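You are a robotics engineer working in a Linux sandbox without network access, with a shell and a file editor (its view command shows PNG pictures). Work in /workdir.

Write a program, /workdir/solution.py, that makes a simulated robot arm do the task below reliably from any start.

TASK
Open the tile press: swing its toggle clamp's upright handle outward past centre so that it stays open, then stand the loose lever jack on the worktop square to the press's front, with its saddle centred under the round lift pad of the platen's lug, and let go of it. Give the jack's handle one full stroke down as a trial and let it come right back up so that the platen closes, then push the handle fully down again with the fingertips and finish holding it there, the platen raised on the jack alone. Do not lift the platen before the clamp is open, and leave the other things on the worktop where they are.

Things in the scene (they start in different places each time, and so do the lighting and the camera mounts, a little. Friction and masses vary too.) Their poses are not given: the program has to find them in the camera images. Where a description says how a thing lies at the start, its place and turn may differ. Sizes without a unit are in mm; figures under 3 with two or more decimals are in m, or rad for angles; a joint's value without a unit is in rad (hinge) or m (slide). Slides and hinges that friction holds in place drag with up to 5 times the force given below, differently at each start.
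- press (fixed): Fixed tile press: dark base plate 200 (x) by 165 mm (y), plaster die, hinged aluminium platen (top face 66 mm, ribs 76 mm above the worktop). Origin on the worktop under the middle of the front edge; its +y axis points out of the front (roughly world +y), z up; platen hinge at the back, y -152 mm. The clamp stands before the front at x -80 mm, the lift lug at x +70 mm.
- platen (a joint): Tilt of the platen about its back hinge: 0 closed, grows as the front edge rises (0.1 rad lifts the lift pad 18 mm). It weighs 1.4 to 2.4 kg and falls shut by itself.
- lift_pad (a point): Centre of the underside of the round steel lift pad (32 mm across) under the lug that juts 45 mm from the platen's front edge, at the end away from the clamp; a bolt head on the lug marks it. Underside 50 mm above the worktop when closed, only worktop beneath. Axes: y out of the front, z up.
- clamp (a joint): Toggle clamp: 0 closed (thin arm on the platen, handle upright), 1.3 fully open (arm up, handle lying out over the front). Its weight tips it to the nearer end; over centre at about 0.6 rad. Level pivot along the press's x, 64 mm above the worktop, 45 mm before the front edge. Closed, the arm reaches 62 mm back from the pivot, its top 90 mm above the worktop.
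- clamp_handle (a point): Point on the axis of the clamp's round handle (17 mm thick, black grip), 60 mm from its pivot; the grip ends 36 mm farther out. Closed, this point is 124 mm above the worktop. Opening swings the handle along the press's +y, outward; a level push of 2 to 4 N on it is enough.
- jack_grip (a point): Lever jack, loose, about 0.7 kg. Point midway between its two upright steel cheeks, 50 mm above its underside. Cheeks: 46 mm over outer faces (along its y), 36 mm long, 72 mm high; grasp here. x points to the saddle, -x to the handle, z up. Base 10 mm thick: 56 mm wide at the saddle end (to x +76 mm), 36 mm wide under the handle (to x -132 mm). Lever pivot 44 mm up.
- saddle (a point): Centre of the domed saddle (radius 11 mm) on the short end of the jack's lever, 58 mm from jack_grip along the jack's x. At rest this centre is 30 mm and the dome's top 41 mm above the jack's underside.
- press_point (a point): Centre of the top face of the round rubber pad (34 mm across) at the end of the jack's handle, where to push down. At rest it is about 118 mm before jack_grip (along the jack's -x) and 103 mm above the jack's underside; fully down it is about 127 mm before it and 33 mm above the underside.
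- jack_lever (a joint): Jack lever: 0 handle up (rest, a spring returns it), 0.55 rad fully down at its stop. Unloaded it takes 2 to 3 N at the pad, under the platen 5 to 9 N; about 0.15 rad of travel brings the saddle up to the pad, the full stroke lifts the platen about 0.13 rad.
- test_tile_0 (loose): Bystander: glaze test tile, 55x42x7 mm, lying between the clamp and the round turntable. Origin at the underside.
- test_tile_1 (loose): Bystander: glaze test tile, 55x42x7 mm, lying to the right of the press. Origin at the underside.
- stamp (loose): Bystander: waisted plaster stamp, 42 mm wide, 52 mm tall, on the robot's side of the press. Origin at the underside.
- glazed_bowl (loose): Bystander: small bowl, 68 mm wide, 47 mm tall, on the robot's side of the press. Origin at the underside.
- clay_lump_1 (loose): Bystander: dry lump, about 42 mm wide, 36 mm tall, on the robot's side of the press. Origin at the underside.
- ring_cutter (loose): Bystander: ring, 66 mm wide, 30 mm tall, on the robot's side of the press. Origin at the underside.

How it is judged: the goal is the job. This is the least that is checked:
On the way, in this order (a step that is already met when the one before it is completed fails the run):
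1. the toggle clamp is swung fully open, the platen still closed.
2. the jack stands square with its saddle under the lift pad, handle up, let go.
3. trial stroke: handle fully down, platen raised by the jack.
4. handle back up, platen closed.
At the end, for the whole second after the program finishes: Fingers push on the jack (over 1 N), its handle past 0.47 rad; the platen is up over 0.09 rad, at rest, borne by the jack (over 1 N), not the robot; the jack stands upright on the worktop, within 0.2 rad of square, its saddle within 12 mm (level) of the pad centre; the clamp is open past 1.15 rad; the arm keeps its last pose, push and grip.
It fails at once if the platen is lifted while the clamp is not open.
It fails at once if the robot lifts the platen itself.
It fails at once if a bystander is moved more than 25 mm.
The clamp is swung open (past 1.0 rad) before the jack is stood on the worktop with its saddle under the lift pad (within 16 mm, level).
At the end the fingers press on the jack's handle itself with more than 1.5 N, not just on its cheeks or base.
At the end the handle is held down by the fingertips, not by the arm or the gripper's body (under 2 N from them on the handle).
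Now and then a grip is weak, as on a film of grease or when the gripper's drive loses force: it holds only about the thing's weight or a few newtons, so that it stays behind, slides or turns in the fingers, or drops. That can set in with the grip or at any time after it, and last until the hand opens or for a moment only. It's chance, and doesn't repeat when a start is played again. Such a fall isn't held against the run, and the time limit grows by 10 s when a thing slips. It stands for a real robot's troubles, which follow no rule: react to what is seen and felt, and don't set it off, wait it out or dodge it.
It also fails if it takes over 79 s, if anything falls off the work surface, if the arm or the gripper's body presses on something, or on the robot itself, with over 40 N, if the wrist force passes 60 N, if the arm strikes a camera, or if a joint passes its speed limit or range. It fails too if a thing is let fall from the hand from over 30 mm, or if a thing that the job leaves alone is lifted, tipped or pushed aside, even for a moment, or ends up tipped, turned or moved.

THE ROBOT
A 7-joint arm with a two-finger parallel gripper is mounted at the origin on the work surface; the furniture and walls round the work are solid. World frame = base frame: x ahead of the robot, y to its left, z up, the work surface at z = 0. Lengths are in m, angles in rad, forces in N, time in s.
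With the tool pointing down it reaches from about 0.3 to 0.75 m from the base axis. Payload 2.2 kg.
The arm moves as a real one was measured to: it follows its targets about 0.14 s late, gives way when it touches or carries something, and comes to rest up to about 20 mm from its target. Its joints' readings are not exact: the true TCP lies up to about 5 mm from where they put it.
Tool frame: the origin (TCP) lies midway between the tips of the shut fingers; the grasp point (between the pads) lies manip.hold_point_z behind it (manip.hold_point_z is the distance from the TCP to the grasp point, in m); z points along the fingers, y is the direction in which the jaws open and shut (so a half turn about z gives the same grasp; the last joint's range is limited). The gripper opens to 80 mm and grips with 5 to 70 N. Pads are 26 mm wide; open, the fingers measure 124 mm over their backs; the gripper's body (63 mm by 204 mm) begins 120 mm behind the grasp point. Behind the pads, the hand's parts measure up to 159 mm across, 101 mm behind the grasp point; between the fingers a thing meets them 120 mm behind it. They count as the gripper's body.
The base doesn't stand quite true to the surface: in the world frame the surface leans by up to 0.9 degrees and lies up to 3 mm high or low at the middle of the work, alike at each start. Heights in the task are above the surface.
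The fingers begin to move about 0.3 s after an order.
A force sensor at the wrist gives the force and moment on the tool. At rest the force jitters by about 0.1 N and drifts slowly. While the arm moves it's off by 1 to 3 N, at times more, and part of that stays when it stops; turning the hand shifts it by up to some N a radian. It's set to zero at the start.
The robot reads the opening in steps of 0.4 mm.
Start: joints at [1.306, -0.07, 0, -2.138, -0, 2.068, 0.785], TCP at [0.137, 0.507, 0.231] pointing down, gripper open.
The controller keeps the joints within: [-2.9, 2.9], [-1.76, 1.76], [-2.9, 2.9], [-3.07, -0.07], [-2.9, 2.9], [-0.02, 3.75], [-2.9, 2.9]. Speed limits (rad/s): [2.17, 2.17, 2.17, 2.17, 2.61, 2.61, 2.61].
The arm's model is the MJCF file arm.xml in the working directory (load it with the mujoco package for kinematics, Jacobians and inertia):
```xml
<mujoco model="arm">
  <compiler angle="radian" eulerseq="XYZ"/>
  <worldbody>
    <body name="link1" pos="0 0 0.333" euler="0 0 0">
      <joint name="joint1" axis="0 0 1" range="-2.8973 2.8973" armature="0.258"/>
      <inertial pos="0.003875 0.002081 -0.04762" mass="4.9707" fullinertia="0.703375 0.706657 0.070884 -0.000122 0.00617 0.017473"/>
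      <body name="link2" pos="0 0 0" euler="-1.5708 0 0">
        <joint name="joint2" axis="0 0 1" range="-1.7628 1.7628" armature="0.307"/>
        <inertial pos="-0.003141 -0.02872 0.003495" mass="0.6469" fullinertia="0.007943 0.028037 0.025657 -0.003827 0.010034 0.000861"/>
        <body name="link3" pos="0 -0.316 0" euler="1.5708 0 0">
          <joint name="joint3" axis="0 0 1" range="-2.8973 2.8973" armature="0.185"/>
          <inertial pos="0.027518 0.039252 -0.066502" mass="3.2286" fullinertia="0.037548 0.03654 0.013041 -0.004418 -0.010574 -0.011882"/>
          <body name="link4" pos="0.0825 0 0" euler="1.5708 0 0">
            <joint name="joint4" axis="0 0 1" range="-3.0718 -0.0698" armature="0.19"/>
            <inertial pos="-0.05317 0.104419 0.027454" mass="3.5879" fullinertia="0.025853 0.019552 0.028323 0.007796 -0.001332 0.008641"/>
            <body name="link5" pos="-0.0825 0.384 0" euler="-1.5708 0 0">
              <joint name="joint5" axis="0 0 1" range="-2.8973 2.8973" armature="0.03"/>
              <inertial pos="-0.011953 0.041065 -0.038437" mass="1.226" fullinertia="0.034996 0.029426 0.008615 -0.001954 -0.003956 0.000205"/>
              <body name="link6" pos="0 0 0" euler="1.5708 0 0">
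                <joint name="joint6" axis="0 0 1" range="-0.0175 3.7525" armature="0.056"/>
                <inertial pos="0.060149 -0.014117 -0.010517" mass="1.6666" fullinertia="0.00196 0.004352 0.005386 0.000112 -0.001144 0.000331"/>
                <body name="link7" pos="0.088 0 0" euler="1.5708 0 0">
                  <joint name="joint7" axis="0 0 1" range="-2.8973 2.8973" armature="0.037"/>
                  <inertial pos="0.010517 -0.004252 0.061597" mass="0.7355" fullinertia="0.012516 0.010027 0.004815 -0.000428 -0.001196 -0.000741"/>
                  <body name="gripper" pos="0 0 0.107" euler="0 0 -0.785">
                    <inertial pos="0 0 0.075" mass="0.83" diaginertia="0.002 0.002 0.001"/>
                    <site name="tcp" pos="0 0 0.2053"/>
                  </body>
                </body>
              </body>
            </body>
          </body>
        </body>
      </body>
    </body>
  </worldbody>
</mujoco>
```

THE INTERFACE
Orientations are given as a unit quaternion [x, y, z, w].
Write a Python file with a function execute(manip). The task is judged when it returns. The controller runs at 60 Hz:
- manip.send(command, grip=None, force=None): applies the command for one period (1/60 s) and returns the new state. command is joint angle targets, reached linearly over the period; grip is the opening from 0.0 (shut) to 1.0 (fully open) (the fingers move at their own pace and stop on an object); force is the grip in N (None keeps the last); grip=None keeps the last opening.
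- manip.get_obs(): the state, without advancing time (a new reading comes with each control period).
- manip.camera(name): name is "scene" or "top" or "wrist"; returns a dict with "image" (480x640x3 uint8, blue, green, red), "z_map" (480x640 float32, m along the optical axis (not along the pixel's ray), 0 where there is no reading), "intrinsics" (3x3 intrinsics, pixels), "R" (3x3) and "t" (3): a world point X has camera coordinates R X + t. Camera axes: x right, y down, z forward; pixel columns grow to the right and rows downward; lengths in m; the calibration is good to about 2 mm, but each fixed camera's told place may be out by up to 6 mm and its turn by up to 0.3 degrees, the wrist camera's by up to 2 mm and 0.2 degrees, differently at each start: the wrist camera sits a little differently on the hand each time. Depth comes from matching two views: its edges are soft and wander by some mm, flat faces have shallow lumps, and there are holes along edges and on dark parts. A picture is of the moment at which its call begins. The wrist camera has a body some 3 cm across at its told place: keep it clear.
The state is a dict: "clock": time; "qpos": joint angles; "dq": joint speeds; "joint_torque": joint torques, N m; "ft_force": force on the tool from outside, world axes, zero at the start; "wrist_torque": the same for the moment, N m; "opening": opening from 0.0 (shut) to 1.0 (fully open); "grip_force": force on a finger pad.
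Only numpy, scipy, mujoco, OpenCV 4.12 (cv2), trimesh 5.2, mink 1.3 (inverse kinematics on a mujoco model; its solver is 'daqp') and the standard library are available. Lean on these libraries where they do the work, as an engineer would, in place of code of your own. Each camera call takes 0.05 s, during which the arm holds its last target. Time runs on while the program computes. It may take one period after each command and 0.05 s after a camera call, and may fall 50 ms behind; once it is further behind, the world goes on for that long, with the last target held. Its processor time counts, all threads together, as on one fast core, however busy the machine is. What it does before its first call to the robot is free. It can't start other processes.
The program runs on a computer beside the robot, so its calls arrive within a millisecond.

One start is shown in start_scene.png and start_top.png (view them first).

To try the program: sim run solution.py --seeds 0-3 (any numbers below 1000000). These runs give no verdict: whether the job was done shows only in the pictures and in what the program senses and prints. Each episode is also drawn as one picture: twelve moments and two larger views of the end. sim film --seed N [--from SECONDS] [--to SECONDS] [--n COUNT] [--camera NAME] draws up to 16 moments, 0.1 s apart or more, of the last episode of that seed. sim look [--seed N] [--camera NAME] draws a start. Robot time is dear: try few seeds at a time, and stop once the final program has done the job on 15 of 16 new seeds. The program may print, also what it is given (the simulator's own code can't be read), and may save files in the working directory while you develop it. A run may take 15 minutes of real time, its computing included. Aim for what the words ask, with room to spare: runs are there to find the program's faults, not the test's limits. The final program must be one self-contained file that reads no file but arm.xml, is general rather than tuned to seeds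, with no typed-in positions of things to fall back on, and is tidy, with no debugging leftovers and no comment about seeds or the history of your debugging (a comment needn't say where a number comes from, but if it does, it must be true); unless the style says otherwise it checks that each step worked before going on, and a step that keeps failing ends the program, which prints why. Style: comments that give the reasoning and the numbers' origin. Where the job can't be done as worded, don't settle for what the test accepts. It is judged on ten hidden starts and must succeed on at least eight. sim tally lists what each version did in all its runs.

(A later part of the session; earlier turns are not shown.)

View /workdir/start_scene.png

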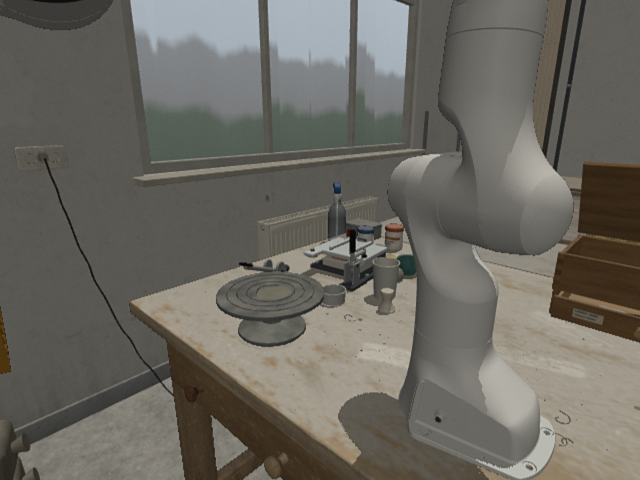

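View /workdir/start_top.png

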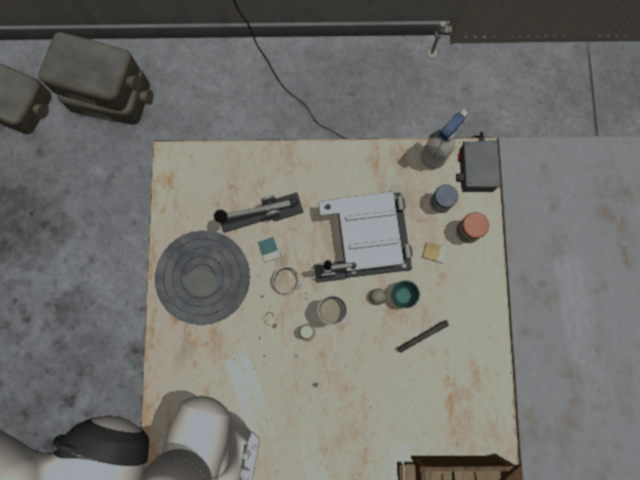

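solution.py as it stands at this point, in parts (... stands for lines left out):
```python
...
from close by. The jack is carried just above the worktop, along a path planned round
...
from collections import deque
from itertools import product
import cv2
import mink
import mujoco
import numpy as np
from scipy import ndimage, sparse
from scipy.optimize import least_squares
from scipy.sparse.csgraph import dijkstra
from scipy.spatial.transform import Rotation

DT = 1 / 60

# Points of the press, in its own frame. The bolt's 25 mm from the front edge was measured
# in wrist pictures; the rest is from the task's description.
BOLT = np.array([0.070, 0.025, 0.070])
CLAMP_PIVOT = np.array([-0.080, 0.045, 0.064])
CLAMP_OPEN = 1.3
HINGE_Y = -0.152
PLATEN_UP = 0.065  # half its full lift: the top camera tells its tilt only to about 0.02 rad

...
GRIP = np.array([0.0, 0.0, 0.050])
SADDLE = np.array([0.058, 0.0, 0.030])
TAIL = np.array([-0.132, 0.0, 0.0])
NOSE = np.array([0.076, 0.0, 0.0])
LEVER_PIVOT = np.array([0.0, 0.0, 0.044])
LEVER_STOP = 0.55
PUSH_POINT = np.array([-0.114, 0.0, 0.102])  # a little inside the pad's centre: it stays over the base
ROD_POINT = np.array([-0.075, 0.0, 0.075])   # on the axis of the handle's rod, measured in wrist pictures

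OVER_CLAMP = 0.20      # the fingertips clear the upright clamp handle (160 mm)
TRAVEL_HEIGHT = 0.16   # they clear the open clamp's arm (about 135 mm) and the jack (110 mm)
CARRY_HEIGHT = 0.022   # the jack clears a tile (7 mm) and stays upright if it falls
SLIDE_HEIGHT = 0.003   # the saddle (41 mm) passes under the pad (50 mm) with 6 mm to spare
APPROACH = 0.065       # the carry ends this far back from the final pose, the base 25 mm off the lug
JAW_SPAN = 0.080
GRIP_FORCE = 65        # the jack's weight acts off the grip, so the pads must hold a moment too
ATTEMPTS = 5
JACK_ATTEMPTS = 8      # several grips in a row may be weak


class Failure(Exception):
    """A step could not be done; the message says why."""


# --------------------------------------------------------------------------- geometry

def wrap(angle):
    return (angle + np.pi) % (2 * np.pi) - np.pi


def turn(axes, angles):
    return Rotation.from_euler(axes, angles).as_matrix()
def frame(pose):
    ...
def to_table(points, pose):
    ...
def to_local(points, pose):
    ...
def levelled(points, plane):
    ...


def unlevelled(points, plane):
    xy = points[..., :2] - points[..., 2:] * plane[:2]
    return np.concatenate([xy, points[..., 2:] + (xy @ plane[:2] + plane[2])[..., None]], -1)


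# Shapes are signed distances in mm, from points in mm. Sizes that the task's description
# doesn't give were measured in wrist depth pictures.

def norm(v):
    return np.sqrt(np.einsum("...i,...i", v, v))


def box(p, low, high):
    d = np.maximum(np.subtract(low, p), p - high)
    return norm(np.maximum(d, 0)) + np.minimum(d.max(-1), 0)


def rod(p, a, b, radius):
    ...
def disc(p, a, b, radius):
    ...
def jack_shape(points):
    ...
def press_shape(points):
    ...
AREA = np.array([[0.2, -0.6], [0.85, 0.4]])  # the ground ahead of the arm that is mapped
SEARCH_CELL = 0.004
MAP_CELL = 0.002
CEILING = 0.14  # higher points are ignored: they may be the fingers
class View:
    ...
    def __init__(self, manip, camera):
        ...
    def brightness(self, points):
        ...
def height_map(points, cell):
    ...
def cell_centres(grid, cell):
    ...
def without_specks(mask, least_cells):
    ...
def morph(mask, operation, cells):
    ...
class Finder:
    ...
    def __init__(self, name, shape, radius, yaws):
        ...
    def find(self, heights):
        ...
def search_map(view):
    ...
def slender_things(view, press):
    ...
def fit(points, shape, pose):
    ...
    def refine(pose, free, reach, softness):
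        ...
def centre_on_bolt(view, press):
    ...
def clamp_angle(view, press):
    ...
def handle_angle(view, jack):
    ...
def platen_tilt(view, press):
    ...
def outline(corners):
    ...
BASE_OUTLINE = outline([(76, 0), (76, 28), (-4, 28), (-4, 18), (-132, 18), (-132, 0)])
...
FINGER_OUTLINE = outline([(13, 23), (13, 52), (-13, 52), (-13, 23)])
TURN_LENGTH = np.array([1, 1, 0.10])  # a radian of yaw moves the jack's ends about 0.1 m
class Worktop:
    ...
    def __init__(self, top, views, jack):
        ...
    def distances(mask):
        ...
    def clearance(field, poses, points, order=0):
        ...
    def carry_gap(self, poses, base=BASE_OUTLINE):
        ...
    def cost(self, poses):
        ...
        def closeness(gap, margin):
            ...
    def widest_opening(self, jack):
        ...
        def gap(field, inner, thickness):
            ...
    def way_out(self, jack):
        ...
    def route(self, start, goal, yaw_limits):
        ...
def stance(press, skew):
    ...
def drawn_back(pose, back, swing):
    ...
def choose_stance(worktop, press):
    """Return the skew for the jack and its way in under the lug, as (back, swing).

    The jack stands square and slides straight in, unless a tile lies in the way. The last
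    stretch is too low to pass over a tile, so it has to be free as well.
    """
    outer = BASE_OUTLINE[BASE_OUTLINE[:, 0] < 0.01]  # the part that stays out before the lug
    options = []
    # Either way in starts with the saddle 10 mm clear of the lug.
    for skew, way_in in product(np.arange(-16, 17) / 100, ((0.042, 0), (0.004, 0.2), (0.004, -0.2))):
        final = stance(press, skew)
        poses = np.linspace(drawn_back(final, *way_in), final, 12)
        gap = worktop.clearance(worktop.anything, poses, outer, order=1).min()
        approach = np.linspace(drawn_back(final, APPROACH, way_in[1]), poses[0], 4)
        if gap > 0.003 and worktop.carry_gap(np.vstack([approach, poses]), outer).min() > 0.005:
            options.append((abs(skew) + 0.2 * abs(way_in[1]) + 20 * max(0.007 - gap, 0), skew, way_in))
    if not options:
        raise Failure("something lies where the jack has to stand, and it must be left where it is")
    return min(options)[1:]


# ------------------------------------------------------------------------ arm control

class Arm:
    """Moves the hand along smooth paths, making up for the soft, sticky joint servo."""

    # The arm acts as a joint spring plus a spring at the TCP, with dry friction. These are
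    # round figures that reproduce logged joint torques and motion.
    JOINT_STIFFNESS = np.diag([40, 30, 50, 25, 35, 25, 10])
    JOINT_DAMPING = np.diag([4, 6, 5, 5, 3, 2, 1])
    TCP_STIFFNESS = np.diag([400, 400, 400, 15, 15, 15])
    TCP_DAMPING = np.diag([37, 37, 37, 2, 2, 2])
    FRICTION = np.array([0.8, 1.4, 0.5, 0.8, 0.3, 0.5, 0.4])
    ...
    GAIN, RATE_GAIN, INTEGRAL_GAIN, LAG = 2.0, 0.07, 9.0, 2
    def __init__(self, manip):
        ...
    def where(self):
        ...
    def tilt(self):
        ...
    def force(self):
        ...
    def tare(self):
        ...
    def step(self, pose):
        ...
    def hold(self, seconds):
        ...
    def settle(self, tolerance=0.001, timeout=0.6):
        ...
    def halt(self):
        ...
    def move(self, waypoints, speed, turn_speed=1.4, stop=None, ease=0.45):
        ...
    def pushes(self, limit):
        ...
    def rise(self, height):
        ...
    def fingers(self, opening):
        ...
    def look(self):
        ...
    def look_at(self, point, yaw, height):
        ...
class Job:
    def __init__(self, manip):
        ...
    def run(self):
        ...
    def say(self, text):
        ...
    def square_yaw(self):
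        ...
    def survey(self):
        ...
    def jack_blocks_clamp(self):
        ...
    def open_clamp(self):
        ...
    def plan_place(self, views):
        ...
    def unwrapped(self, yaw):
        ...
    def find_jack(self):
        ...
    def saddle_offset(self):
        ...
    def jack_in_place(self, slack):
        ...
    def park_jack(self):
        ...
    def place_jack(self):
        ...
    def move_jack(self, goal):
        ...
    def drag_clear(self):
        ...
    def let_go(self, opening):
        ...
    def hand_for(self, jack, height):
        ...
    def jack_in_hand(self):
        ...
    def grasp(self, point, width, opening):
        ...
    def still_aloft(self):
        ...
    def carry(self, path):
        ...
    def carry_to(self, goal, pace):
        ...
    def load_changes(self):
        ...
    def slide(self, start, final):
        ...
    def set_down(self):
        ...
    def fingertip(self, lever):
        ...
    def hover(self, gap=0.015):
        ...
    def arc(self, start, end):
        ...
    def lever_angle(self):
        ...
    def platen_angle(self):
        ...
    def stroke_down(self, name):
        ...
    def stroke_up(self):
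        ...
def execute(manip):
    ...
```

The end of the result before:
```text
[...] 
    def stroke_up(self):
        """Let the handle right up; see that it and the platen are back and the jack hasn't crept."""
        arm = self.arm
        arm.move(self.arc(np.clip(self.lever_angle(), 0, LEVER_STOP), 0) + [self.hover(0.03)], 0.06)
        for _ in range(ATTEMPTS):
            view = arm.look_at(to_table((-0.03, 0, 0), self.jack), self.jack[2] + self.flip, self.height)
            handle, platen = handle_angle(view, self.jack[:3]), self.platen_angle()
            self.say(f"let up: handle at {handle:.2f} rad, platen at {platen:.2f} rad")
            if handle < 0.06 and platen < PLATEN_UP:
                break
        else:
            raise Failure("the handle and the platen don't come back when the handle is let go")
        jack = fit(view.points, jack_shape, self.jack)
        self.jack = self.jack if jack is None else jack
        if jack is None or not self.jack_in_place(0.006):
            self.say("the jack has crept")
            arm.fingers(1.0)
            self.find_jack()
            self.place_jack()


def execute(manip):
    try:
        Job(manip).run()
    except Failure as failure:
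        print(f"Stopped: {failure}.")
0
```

```bash
cd /workdir; python - <<'E'
exec(open('ed.py').read())
rep('''# Points of the press, in its own frame. The bolt's 25 mm from the front edge was measured
# in wrist pictures; the rest is from the task's description.''','''# Points of the press, in its own frame. The bolt head's y and z were measured in wrist
# pictures; the rest is from the task's description.''')
rep('''def norm(v):
    return np.sqrt(np.einsum("...i,...i", v, v))


''','')
rep('''def wrap(angle):''','''def norm(v):
    return np.sqrt(np.einsum("...i,...i", v, v))


def wrap(angle):''')
rep('''# Shapes are signed distances in mm, from points in mm. Sizes that the task's description
# doesn't give were measured in wrist depth pictures.''','''# Shapes are signed distances to solids whose sizes are written in mm. Sizes that the task's
# description doesn't give were measured in wrist depth pictures.''')
rep("the base 25 mm off the lug","the base 27 mm off the lug")
rep("the saddle 10 mm clear","the saddle about 10 mm clear")
rep("round figures that reproduce logged","round figures that fit logged")
save()
E
sed -n 312,735p solution.py
```

```text


def handle_angle(view, jack):
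    """How far the jack's lever is from its rest, by the slope of the handle's rod."""
    p = to_local(view.points, jack) - LEVER_PIVOT
    p = p[(np.abs(p[:, 0] + 0.06) < 0.03) & (np.abs(p[:, 1]) < 0.003) & (np.abs(p[:, 2] - 0.02) < 0.04)]
    if len(p) < 30:
        raise Failure("the jack's handle can't be seen")
    return np.median(np.arctan2(46, 112) - np.arctan2(p[:, 2] - 0.006, -p[:, 0]))  # as in jack_shape


def platen_tilt(view, press):
    """The platen's tilt, up to an offset that the camera's height error causes."""
    p = to_local(view.points, press)
    p = p[(np.abs(p[:, 0] - 0.015) < 0.06) & (np.abs(p[:, 1] + 0.04) < 0.025) & (np.abs(p[:, 2] - 0.08) < 0.04)]
    if len(p) < 150:
        raise Failure("the top camera can't see the platen")
    return np.median((p[:, 2] - 0.066) / (p[:, 1] - HINGE_Y))


# --------------------------------------------------------------------------- planning

def outline(corners):
    """Points about 10 mm apart round a polygon that is given by its y > 0 half, in mm."""
    half = np.vstack([np.linspace(a, b, int(norm(np.subtract(b, a)) / 10) + 1, endpoint=False)
                      for a, b in zip(corners, corners[1:])] + [corners[-1]]) / 1000
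    return np.vstack([half, half * (1, -1)])


BASE_OUTLINE = outline([(76, 0), (76, 28), (-4, 28), (-4, 18), (-132, 18), (-132, 0)])
# Up to the height of the turntable, the fingers on the cheeks reach 52 mm to each side.
FINGER_OUTLINE = outline([(13, 23), (13, 52), (-13, 52), (-13, 23)])
TURN_LENGTH = np.array([1, 1, 0.10])  # a radian of yaw moves the jack's ends about 0.1 m


class Worktop:
    """Maps of the distance to things (the jack left out) and to the worktop's edge.

    anything: all that lies there; tall: what the carried jack would hit; high: what the
    fingers that carry it would hit.
    """

    def __init__(self, top, views, jack):
        from_top = height_map(top.points, MAP_CELL)
        p = to_local(cell_centres(from_top, MAP_CELL), jack[:3])[..., :2]
        from_jack = np.minimum(box(p, (-0.138, -0.018), (0, 0.018)), box(p, (-0.018, -0.028), (0.076, 0.028)))

        highest = latest = np.full(from_top.shape, -np.inf)
        for view in views:
            heights = height_map(view.points[view.points[:, 2] < CEILING], MAP_CELL)
            highest = np.maximum(highest, heights)
            latest = np.where(heights > -0.01, heights, latest)
        # The top camera fills in what the wrist didn't see; it may be 10 mm out, and it blurs.
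        unseen = ~morph(highest > -0.01, cv2.MORPH_CLOSE, 5)
        filled = morph(from_top > 0.04, cv2.MORPH_CLOSE, 5) & unseen & (from_jack > 0.03)
        tall, high = (without_specks(morph(((highest > level) | filled) & (from_jack > 0.008), cv2.MORPH_CLOSE, 3), 12)
                      for level in (0.015, 0.04))
        # A tile's rim is at half its height. Strips too narrow to be part of one are noise.
        flat = (latest > 0.004) & (from_jack > 0.006)
        flat = ndimage.binary_propagation(morph(flat, cv2.MORPH_OPEN, 7), mask=morph(flat, cv2.MORPH_OPEN, 3))
        self.anything, self.tall, self.high = map(self.distances, (flat | tall, tall, high))
        self.edge = self.distances(~morph(from_top > -0.02, cv2.MORPH_CLOSE, 25))

    @staticmethod
    def distances(mask):
        """Signed distance to the rim of the marked cells."""
        outside, inside = (cv2.distanceTransform(m.astype(np.uint8), cv2.DIST_L2, 5) for m in (~mask, mask))
        return np.where(mask, 0.5 - inside, outside - 0.5) * MAP_CELL

    @staticmethod
    def clearance(field, poses, points, order=0):
        """For each jack pose, the least of a distance field over points of the jack."""
        places = (poses[..., :1] + 1j * poses[..., 1:2]
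                  + np.exp(1j * poses[..., 2:3]) * (points[:, 0] + 1j * points[:, 1]))
        cells = [(part - low) / MAP_CELL - 0.5 for part, low in zip((places.real, places.imag), AREA[0])]
        return ndimage.map_coordinates(field, cells, order=order, mode="nearest").min(-1)

    def carry_gap(self, poses, base=BASE_OUTLINE):
        return np.minimum(self.clearance(self.tall, poses, base), self.clearance(self.high, poses, FINGER_OUTLINE))

    def cost(self, poses):
        """Cost per metre of carrying the jack through poses.

        Tall things must be missed and the arm must reach. Tiles and the edge are avoided
        where there is a choice, as they only matter if the jack slips.
        """
        def closeness(gap, margin):
            return np.maximum(1 - gap / margin, 0)
        weight_line = np.array([[0.0, 0.0], [-0.05, 0.0]])  # the centre of mass lies between these
        return (1 + 100 * closeness(self.carry_gap(poses), 0.025) ** 3
                + 6 * np.minimum(closeness(self.clearance(self.anything, poses, BASE_OUTLINE[::2]), 0.02), 1)
                + 10 * closeness(self.clearance(self.edge, poses, weight_line), 0.05) ** 2
                + 1000 * np.maximum(norm(poses[..., :2]) - 0.71, 0))

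    def widest_opening(self, jack):
        """The widest opening (0 to 1) with room for the fingers beside the cheeks; None if none has."""
        def gap(field, inner, thickness):
            outer = inner + thickness
            return self.clearance(field, jack[:3], outline([(13, inner), (13, outer), (-13, outer), (-13, inner)]))
        for width in (80, 72, 64, 56):
            # A finger is about 12 mm thick near its tip and 29 mm at the height of the turntable.
            if min(gap(self.tall, width / 2, 12), gap(self.high, width / 2, 29)) > 0.003:
                return width / 1000 / JAW_SPAN
        return None

    def way_out(self, jack):
        """A short shift that drags the jack over bare worktop to where the fingers have room."""
        options = []
        for length, angle in product((0.03, 0.045, 0.06), np.radians(np.arange(0, 360, 20))):
            poses = np.linspace(jack[:3], jack[:3] + length * np.array([np.cos(angle), np.sin(angle), 0]), 8)
            gaps = self.clearance(self.anything, poses, BASE_OUTLINE)
            if gaps.min() > min(0.008, gaps[0] - 0.002) and self.widest_opening(poses[-1]) == 1:
                options.append((length * self.cost(poses).mean(), tuple(poses[-1] - poses[0])))
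        if not options:
            raise Failure("there is no room for the fingers beside the jack, nor a way to drag it out")
        return np.array(min(options)[1])

    def route(self, start, goal, yaw_limits):
        """Waypoints of the cheapest way for the jack, found on a grid and then straightened."""
        margin, step = np.array([0.12, 0.12, 0.4]), np.array([0.015, 0.015, 0.14])
        low, high = np.minimum(start, goal) - margin, np.maximum(start, goal) + margin
        low[2], high[2] = max(low[2], yaw_limits[0]), min(high[2], yaw_limits[1])
        grid = np.stack(np.meshgrid(*map(np.arange, low, high, step), indexing="ij"), -1)
        index = np.arange(grid[..., 0].size).reshape(grid.shape[:3])
        poses = grid.reshape(-1, 3)
        cost = self.cost(poses)
        edges = []
        for move in product((-1, 0, 1), repeat=3):
            if move > (0, 0, 0):
                a, b = (index[tuple(slice(max(s * m, 0), n + min(s * m, 0)) for m, n in zip(move, index.shape))].ravel()
                        for s in (1, -1))
                edges.append(((cost[a] + cost[b]) * norm(move * step * TURN_LENGTH), a, b))
        weights, a, b = map(np.concatenate, zip(*edges))
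        first, last = (norm((poses - pose) * TURN_LENGTH).argmin() for pose in (start, goal))
        onward = dijkstra(sparse.csr_matrix((weights, (a, b)), shape=(len(poses),) * 2), directed=False,
                          indices=last, return_predecessors=True)[1]
        nodes = [first]
        while nodes[-1] != last:
            nodes.append(onward[nodes[-1]])
        path = np.vstack([start, poses[nodes], goal])

        # Join the grid path's poses by straight lines, at a price for each corner.
        a, b = np.triu_indices(len(path), 1)
        lines = np.linspace(path[a], path[b], 30)
        weights = self.cost(lines).mean(0) * norm((path[b] - path[a]) * TURN_LENGTH) + 0.03
        back = dijkstra(sparse.csr_matrix((weights, (a, b)), shape=(len(path),) * 2), indices=0,
                        return_predecessors=True)[1]
        nodes = [len(path) - 1]
        while nodes[-1] != 0:
            nodes.append(back[nodes[-1]])
        path = path[nodes[::-1]]

        gaps = self.carry_gap(np.linspace(path[:-1], path[1:], 30))
        if gaps.min() < min(0.003, gaps[0, 0] - 0.003):
            raise Failure("there is no free way for the jack to the press")
        return path


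def stance(press, skew):
    """The jack's pose with its saddle under the pad, turned by skew from square.

    A skewed jack also gives way a little to the same side, and backs off as far as its
    base's corner would otherwise close the 7 mm gap to the press's plate.
    """
    yaw = press[2] - np.pi / 2 + skew
    saddle = to_table(BOLT + (-0.025 * skew, 0.015 * abs(skew), 0), press)
    return np.r_[saddle[:2] - to_table(SADDLE, (0, 0, yaw))[:2], yaw]


def drawn_back(pose, back, swing):
    """A jack pose swung about its tail and drawn back along its length."""
    yaw = pose[2] + swing
    return np.r_[to_table(TAIL - (back, 0, 0), pose)[:2] - to_table(TAIL, (0, 0, yaw))[:2], yaw]


def choose_stance(worktop, press):
    """Return the skew for the jack and its way in under the lug, as (back, swing).

    The jack stands square and slides straight in, unless a tile lies in the way. The last
    stretch is too low to pass over a tile, so it has to be free as well.
    """
    outer = BASE_OUTLINE[BASE_OUTLINE[:, 0] < 0.01]  # the part that stays out before the lug
    options = []
    # Either way in starts with the saddle about 10 mm clear of the lug.
    for skew, way_in in product(np.arange(-16, 17) / 100, ((0.042, 0), (0.004, 0.2), (0.004, -0.2))):
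        final = stance(press, skew)
        poses = np.linspace(drawn_back(final, *way_in), final, 12)
        gap = worktop.clearance(worktop.anything, poses, outer, order=1).min()
        approach = np.linspace(drawn_back(final, APPROACH, way_in[1]), poses[0], 4)
        if gap > 0.003 and worktop.carry_gap(np.vstack([approach, poses]), outer).min() > 0.005:
            options.append((abs(skew) + 0.2 * abs(way_in[1]) + 20 * max(0.007 - gap, 0), skew, way_in))
    if not options:
        raise Failure("something lies where the jack has to stand, and it must be left where it is")
    return min(options)[1:]


# ------------------------------------------------------------------------ arm control

class Arm:
    """Moves the hand along smooth paths, making up for the soft, sticky joint servo."""

    # The arm acts as a joint spring plus a spring at the TCP, with dry friction. These are
    # round figures that fit logged joint torques and motion.
    JOINT_STIFFNESS = np.diag([40, 30, 50, 25, 35, 25, 10])
    JOINT_DAMPING = np.diag([4, 6, 5, 5, 3, 2, 1])
    TCP_STIFFNESS = np.diag([400, 400, 400, 15, 15, 15])
    TCP_DAMPING = np.diag([37, 37, 37, 2, 2, 2])
    FRICTION = np.array([0.8, 1.4, 0.5, 0.8, 0.3, 0.5, 0.4])
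    # Feedback on the joint readings, and the periods by which they trail a command.
    GAIN, RATE_GAIN, INTEGRAL_GAIN, LAG = 2.0, 0.07, 9.0, 2

    def __init__(self, manip):
        self.manip, self.state = manip, manip.get_obs()
        model = mujoco.MjModel.from_xml_path("arm.xml")
        self.planned, self.measured = (mink.Configuration(model, self.state["qpos"]) for _ in range(2))
        self.reach = mink.FrameTask("tcp", "site", position_cost=1.0, orientation_cost=0.5)
        self.elbow = mink.PostureTask(model, cost=[0, 0, 0.02, 0, 0, 0, 0])  # keeps the elbow up
        self.elbow.set_target(np.zeros(7))
        self.limits = [mink.ConfigurationLimit(model, min_distance_from_limits=0.04)]
        self.plane, self.new_plane = np.zeros(3), np.zeros(3)
        self.pose = self.where()
        self.history = deque([(self.planned.q, np.zeros(7))] * (self.LAG + 1), self.LAG + 1)
        self.integral = np.zeros(7)
        self.opening = 1.0
        self.forces, self.zero = deque(maxlen=5), np.zeros(3)
        self.step(self.pose)

    def where(self):
        """The hand's pose by the joint readings."""
        self.measured.update(self.state["qpos"])
        tcp = self.measured.get_transform_frame_to_world("tcp", "site")
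        ahead = self.tilt().T @ tcp.rotation().as_matrix()[:, 0]
        yaw = 0.8 + wrap(np.arctan2(ahead[1], ahead[0]) - 0.8)  # the wrist's range centres on 0.8
        return np.r_[levelled(tcp.translation(), self.plane), yaw, -np.arcsin(ahead[2])]

    def tilt(self):
        return turn("xy", [self.plane[1], -self.plane[0]])

    def force(self):
        """The force on the tool since the last tare, averaged over a few periods."""
        return np.mean(self.forces, 0) - self.zero

    def tare(self):
        self.zero = np.mean(self.forces, 0)

    def step(self, pose):
        """Command one period towards a hand pose."""
        self.pose = np.array(pose)
        self.plane = self.plane + 0.15 * (self.new_plane - self.plane)
        axes = self.tilt() @ turn("ZYX", [pose[3], pose[4], np.pi])
        self.reach.set_target(mink.SE3.from_rotation_and_translation(
            mink.SO3.from_matrix(axes), unlevelled(self.pose[:3], self.plane)))
        before = self.planned.q
        for _ in range(2):
            self.planned.integrate_inplace(mink.solve_ik(
                self.planned, [self.reach, self.elbow], DT, "daqp", 1e-4, limits=self.limits), DT)
        q = self.planned.q
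        speed = (q - before) / DT
        acceleration = np.clip((speed - self.history[-1][1]) / DT, -6, 6)
        self.history.append((q, speed))
        error, rate_error = self.history[0][0] - self.state["qpos"], self.history[0][1] - self.state["dq"]

        J = self.planned.get_frame_jacobian("tcp", "site")
        stiffness = self.JOINT_STIFFNESS + J.T @ self.TCP_STIFFNESS @ J
        torque = (self.planned.get_inertia_matrix() @ acceleration
                  + (self.JOINT_DAMPING + J.T @ self.TCP_DAMPING @ J) @ speed
                  + 0.8 * self.FRICTION * np.tanh(speed / 0.01))
        self.integral = np.clip(self.integral + self.INTEGRAL_GAIN * DT * error, -0.12, 0.12)
        command = (q + np.linalg.solve(stiffness, torque)
                   + self.GAIN * error + self.RATE_GAIN * rate_error + self.integral)
        self.state = self.manip.send(command, self.opening, GRIP_FORCE)
        self.forces.append(self.state["ft_force"])

    def hold(self, seconds):
        for _ in range(round(seconds / DT)):
            self.step(self.pose)

    def settle(self, tolerance=0.001, timeout=0.6):
        for _ in range(round(timeout / DT)):
            self.step(self.pose)
            if norm(self.where()[:3] - self.pose[:3]) < tolerance and np.abs(self.state["dq"]).max() < 0.02:
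                return

    def halt(self):
        """Take the hand's present place as its target, keeping up the push it has now."""
        error = self.history[0][0] - self.state["qpos"]
        self.integral += (1 + self.GAIN) * error
        self.planned.update(self.state["qpos"])
        self.history.extend([(self.planned.q, np.zeros(7))] * (self.LAG + 1))
        self.pose = np.r_[self.where()[:3], self.pose[3:]]

    def move(self, waypoints, speed, turn_speed=1.4, stop=None, ease=0.45):
        """Go through waypoints with rounded corners; False if stop() ended the move early.

        speed (m/s) and turn_speed (rad/s) may be given for each leg.
        """
        path = np.vstack([self.pose, waypoints])
        legs = np.diff(path, axis=0)
        times = np.r_[0, np.cumsum(np.maximum(norm(legs[:, :3]) / speed, norm(legs[:, 3:]) / turn_speed) + 1e-6)]
        window = np.hanning(round(ease / DT) + 2)[1:-1]
        clock = np.arange(-ease + DT, times[-1] + ease + DT, DT)
        for pose in np.stack([np.convolve(np.interp(clock, times, column), window / window.sum(), "valid")
                              for column in path.T], -1):
            self.step(pose)
            if stop is not None and stop():
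                self.halt()
                return False
        return True

    def pushes(self, limit):
        """A stop condition: the force has changed by over limit from what it is now."""
        start = self.force()
        return lambda: norm(self.force() - start) > limit

    def rise(self, height):
        self.move(np.r_[self.pose[:2], max(height, self.pose[2]), self.pose[3:]], 0.2)

    def fingers(self, opening):
        """Order an opening and wait until the fingers have stopped."""
        self.opening = opening
        self.hold(0.45)  # they start 0.3 s after the order
        for _ in range(15):
            before = self.state["opening"]
            self.hold(0.1)
            if abs(self.state["opening"] - before) < 0.01:
                return

    def look(self):
        """A wrist view from where the hand is; later heights refer to the worktop seen in it."""
        self.settle(tolerance=0.003)
        view = View(self.manip, "wrist")
        self.new_plane = view.plane
        return view

    def look_at(self, point, yaw, height):
        # The fingers hide the picture's lower half; the middle of the upper half shows the
        # worktop some 35 mm to the camera's side of the TCP.
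        place = point[:2] - 0.035 * np.array([np.cos(yaw), np.sin(yaw)])
        place *= min(1, (0.80 - 0.4 * height) / norm(place))  # the reach shrinks with height
        self.move(np.r_[place, height, yaw, 0], 0.4, ease=0.6)
        return self.look()


# ---------------------------------------------------------------------------- the job

class Job:
    def __init__(self, manip):
        press_finder = Finder("press", press_shape, 0.21, np.radians(np.arange(-30, 31, 3)))
        jack_finder = Finder("jack", jack_shape, 0.16, np.radians(np.arange(0, 360, 6)))
        self.manip = manip
        self.top = View(manip, "top")
        self.press = self.press_from_top = press_finder.find(search_map(self.top))
        self.platen_shut = platen_tilt(self.top, self.press)
        self.jack = jack_finder.find(slender_things(self.top, self.press))
        self.arm = Arm(manip)
        # The wrist turns less than a full circle, so the jack is gripped with the camera over
        # its saddle (flip 0) or over its handle (flip pi), whichever leaves room for the turn.
        # The 0.4 rad keeps the grasp away from the near end of the last joint's range.
        self.flip = 0.0 if wrap(self.jack[2] - self.square_yaw() - 0.4) > 0 else np.pi
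        self.height = OVER_CLAMP
        self.worktop = self.skew = self.way_in = self.held = None

    def run(self):
        views = self.survey()
        if self.jack_blocks_clamp():
            self.say("the jack is in the clamp's way: it is moved first")
            self.plan_place(views)
            self.park_jack()
            self.open_clamp()
            self.find_jack()
        else:
            self.plan_place(views + [self.open_clamp()])
        self.place_jack()
        self.stroke_down("trial stroke")
        self.stroke_up()
        self.stroke_down("final stroke")

    def say(self, text):
        print(f"{self.arm.state['clock']:5.1f} s  {text}")

    def square_yaw(self):
        return self.press[2] - np.pi / 2

    # The press and its clamp

    def survey(self):
        """Look over the ground between the jack and the press, then measure the press."""
        self.arm.opening = 0.0
        front = to_table((0.03, 0.15, 0), self.press)
        views = [self.arm.look_at((front[:2] + self.jack[:2]) / 2, 0.0, 0.33),
                 self.arm.look_at(self.press, self.press[2], 0.30)]
        self.press = fit(views[-1].points, press_shape, self.press)
        if self.press is None:
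            raise Failure("the wrist camera doesn't find the press where the top camera saw it")
        return views

    def jack_blocks_clamp(self):
        """Whether the jack is within 20 mm of the space that the clamp's handle swings through."""
        swing = [CLAMP_PIVOT + turn("x", -angle) @ (0, 0, radius)
                 for angle, radius in product(np.linspace(0.6, CLAMP_OPEN, 8), (0.05, 0.07, 0.088))]
        return jack_shape(to_local(to_table(swing, self.press_from_top), self.jack)).min() < 0.0085 + 0.020

    def open_clamp(self):
        """Sweep the shut fingers' back along the handle's arc; return a view of the open clamp.

        At 80 mm from the pivot they are beyond the clamp's arm (67 mm), which swings up too.
        """
        arm, press = self.arm, self.press
        standoff = 0.011  # the handle's radius and half a fingertip
        arc = [np.r_[to_table(CLAMP_PIVOT + turn("x", -angle) @ (0, -standoff, 0.080), press), press[2], 0]
               for angle in np.linspace(-0.28, CLAMP_OPEN, 17)]
        for _ in range(ATTEMPTS):
            arm.opening = 0.0
            arm.move(np.r_[arc[0][:2], OVER_CLAMP, arc[0][3:]], 0.25)
            if arm.state["opening"] > 0.05:
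                arm.fingers(0.0)
            if arm.move(arc[0], 0.12, stop=arm.pushes(8)):
                arm.move(arc, 0.08, stop=arm.pushes(12))
            arm.rise(OVER_CLAMP)
            view = arm.look()
            angle = clamp_angle(view, press)
            self.say(f"clamp at {angle:.2f} rad")
            if angle > CLAMP_OPEN - 0.12:
                self.height = TRAVEL_HEIGHT
```

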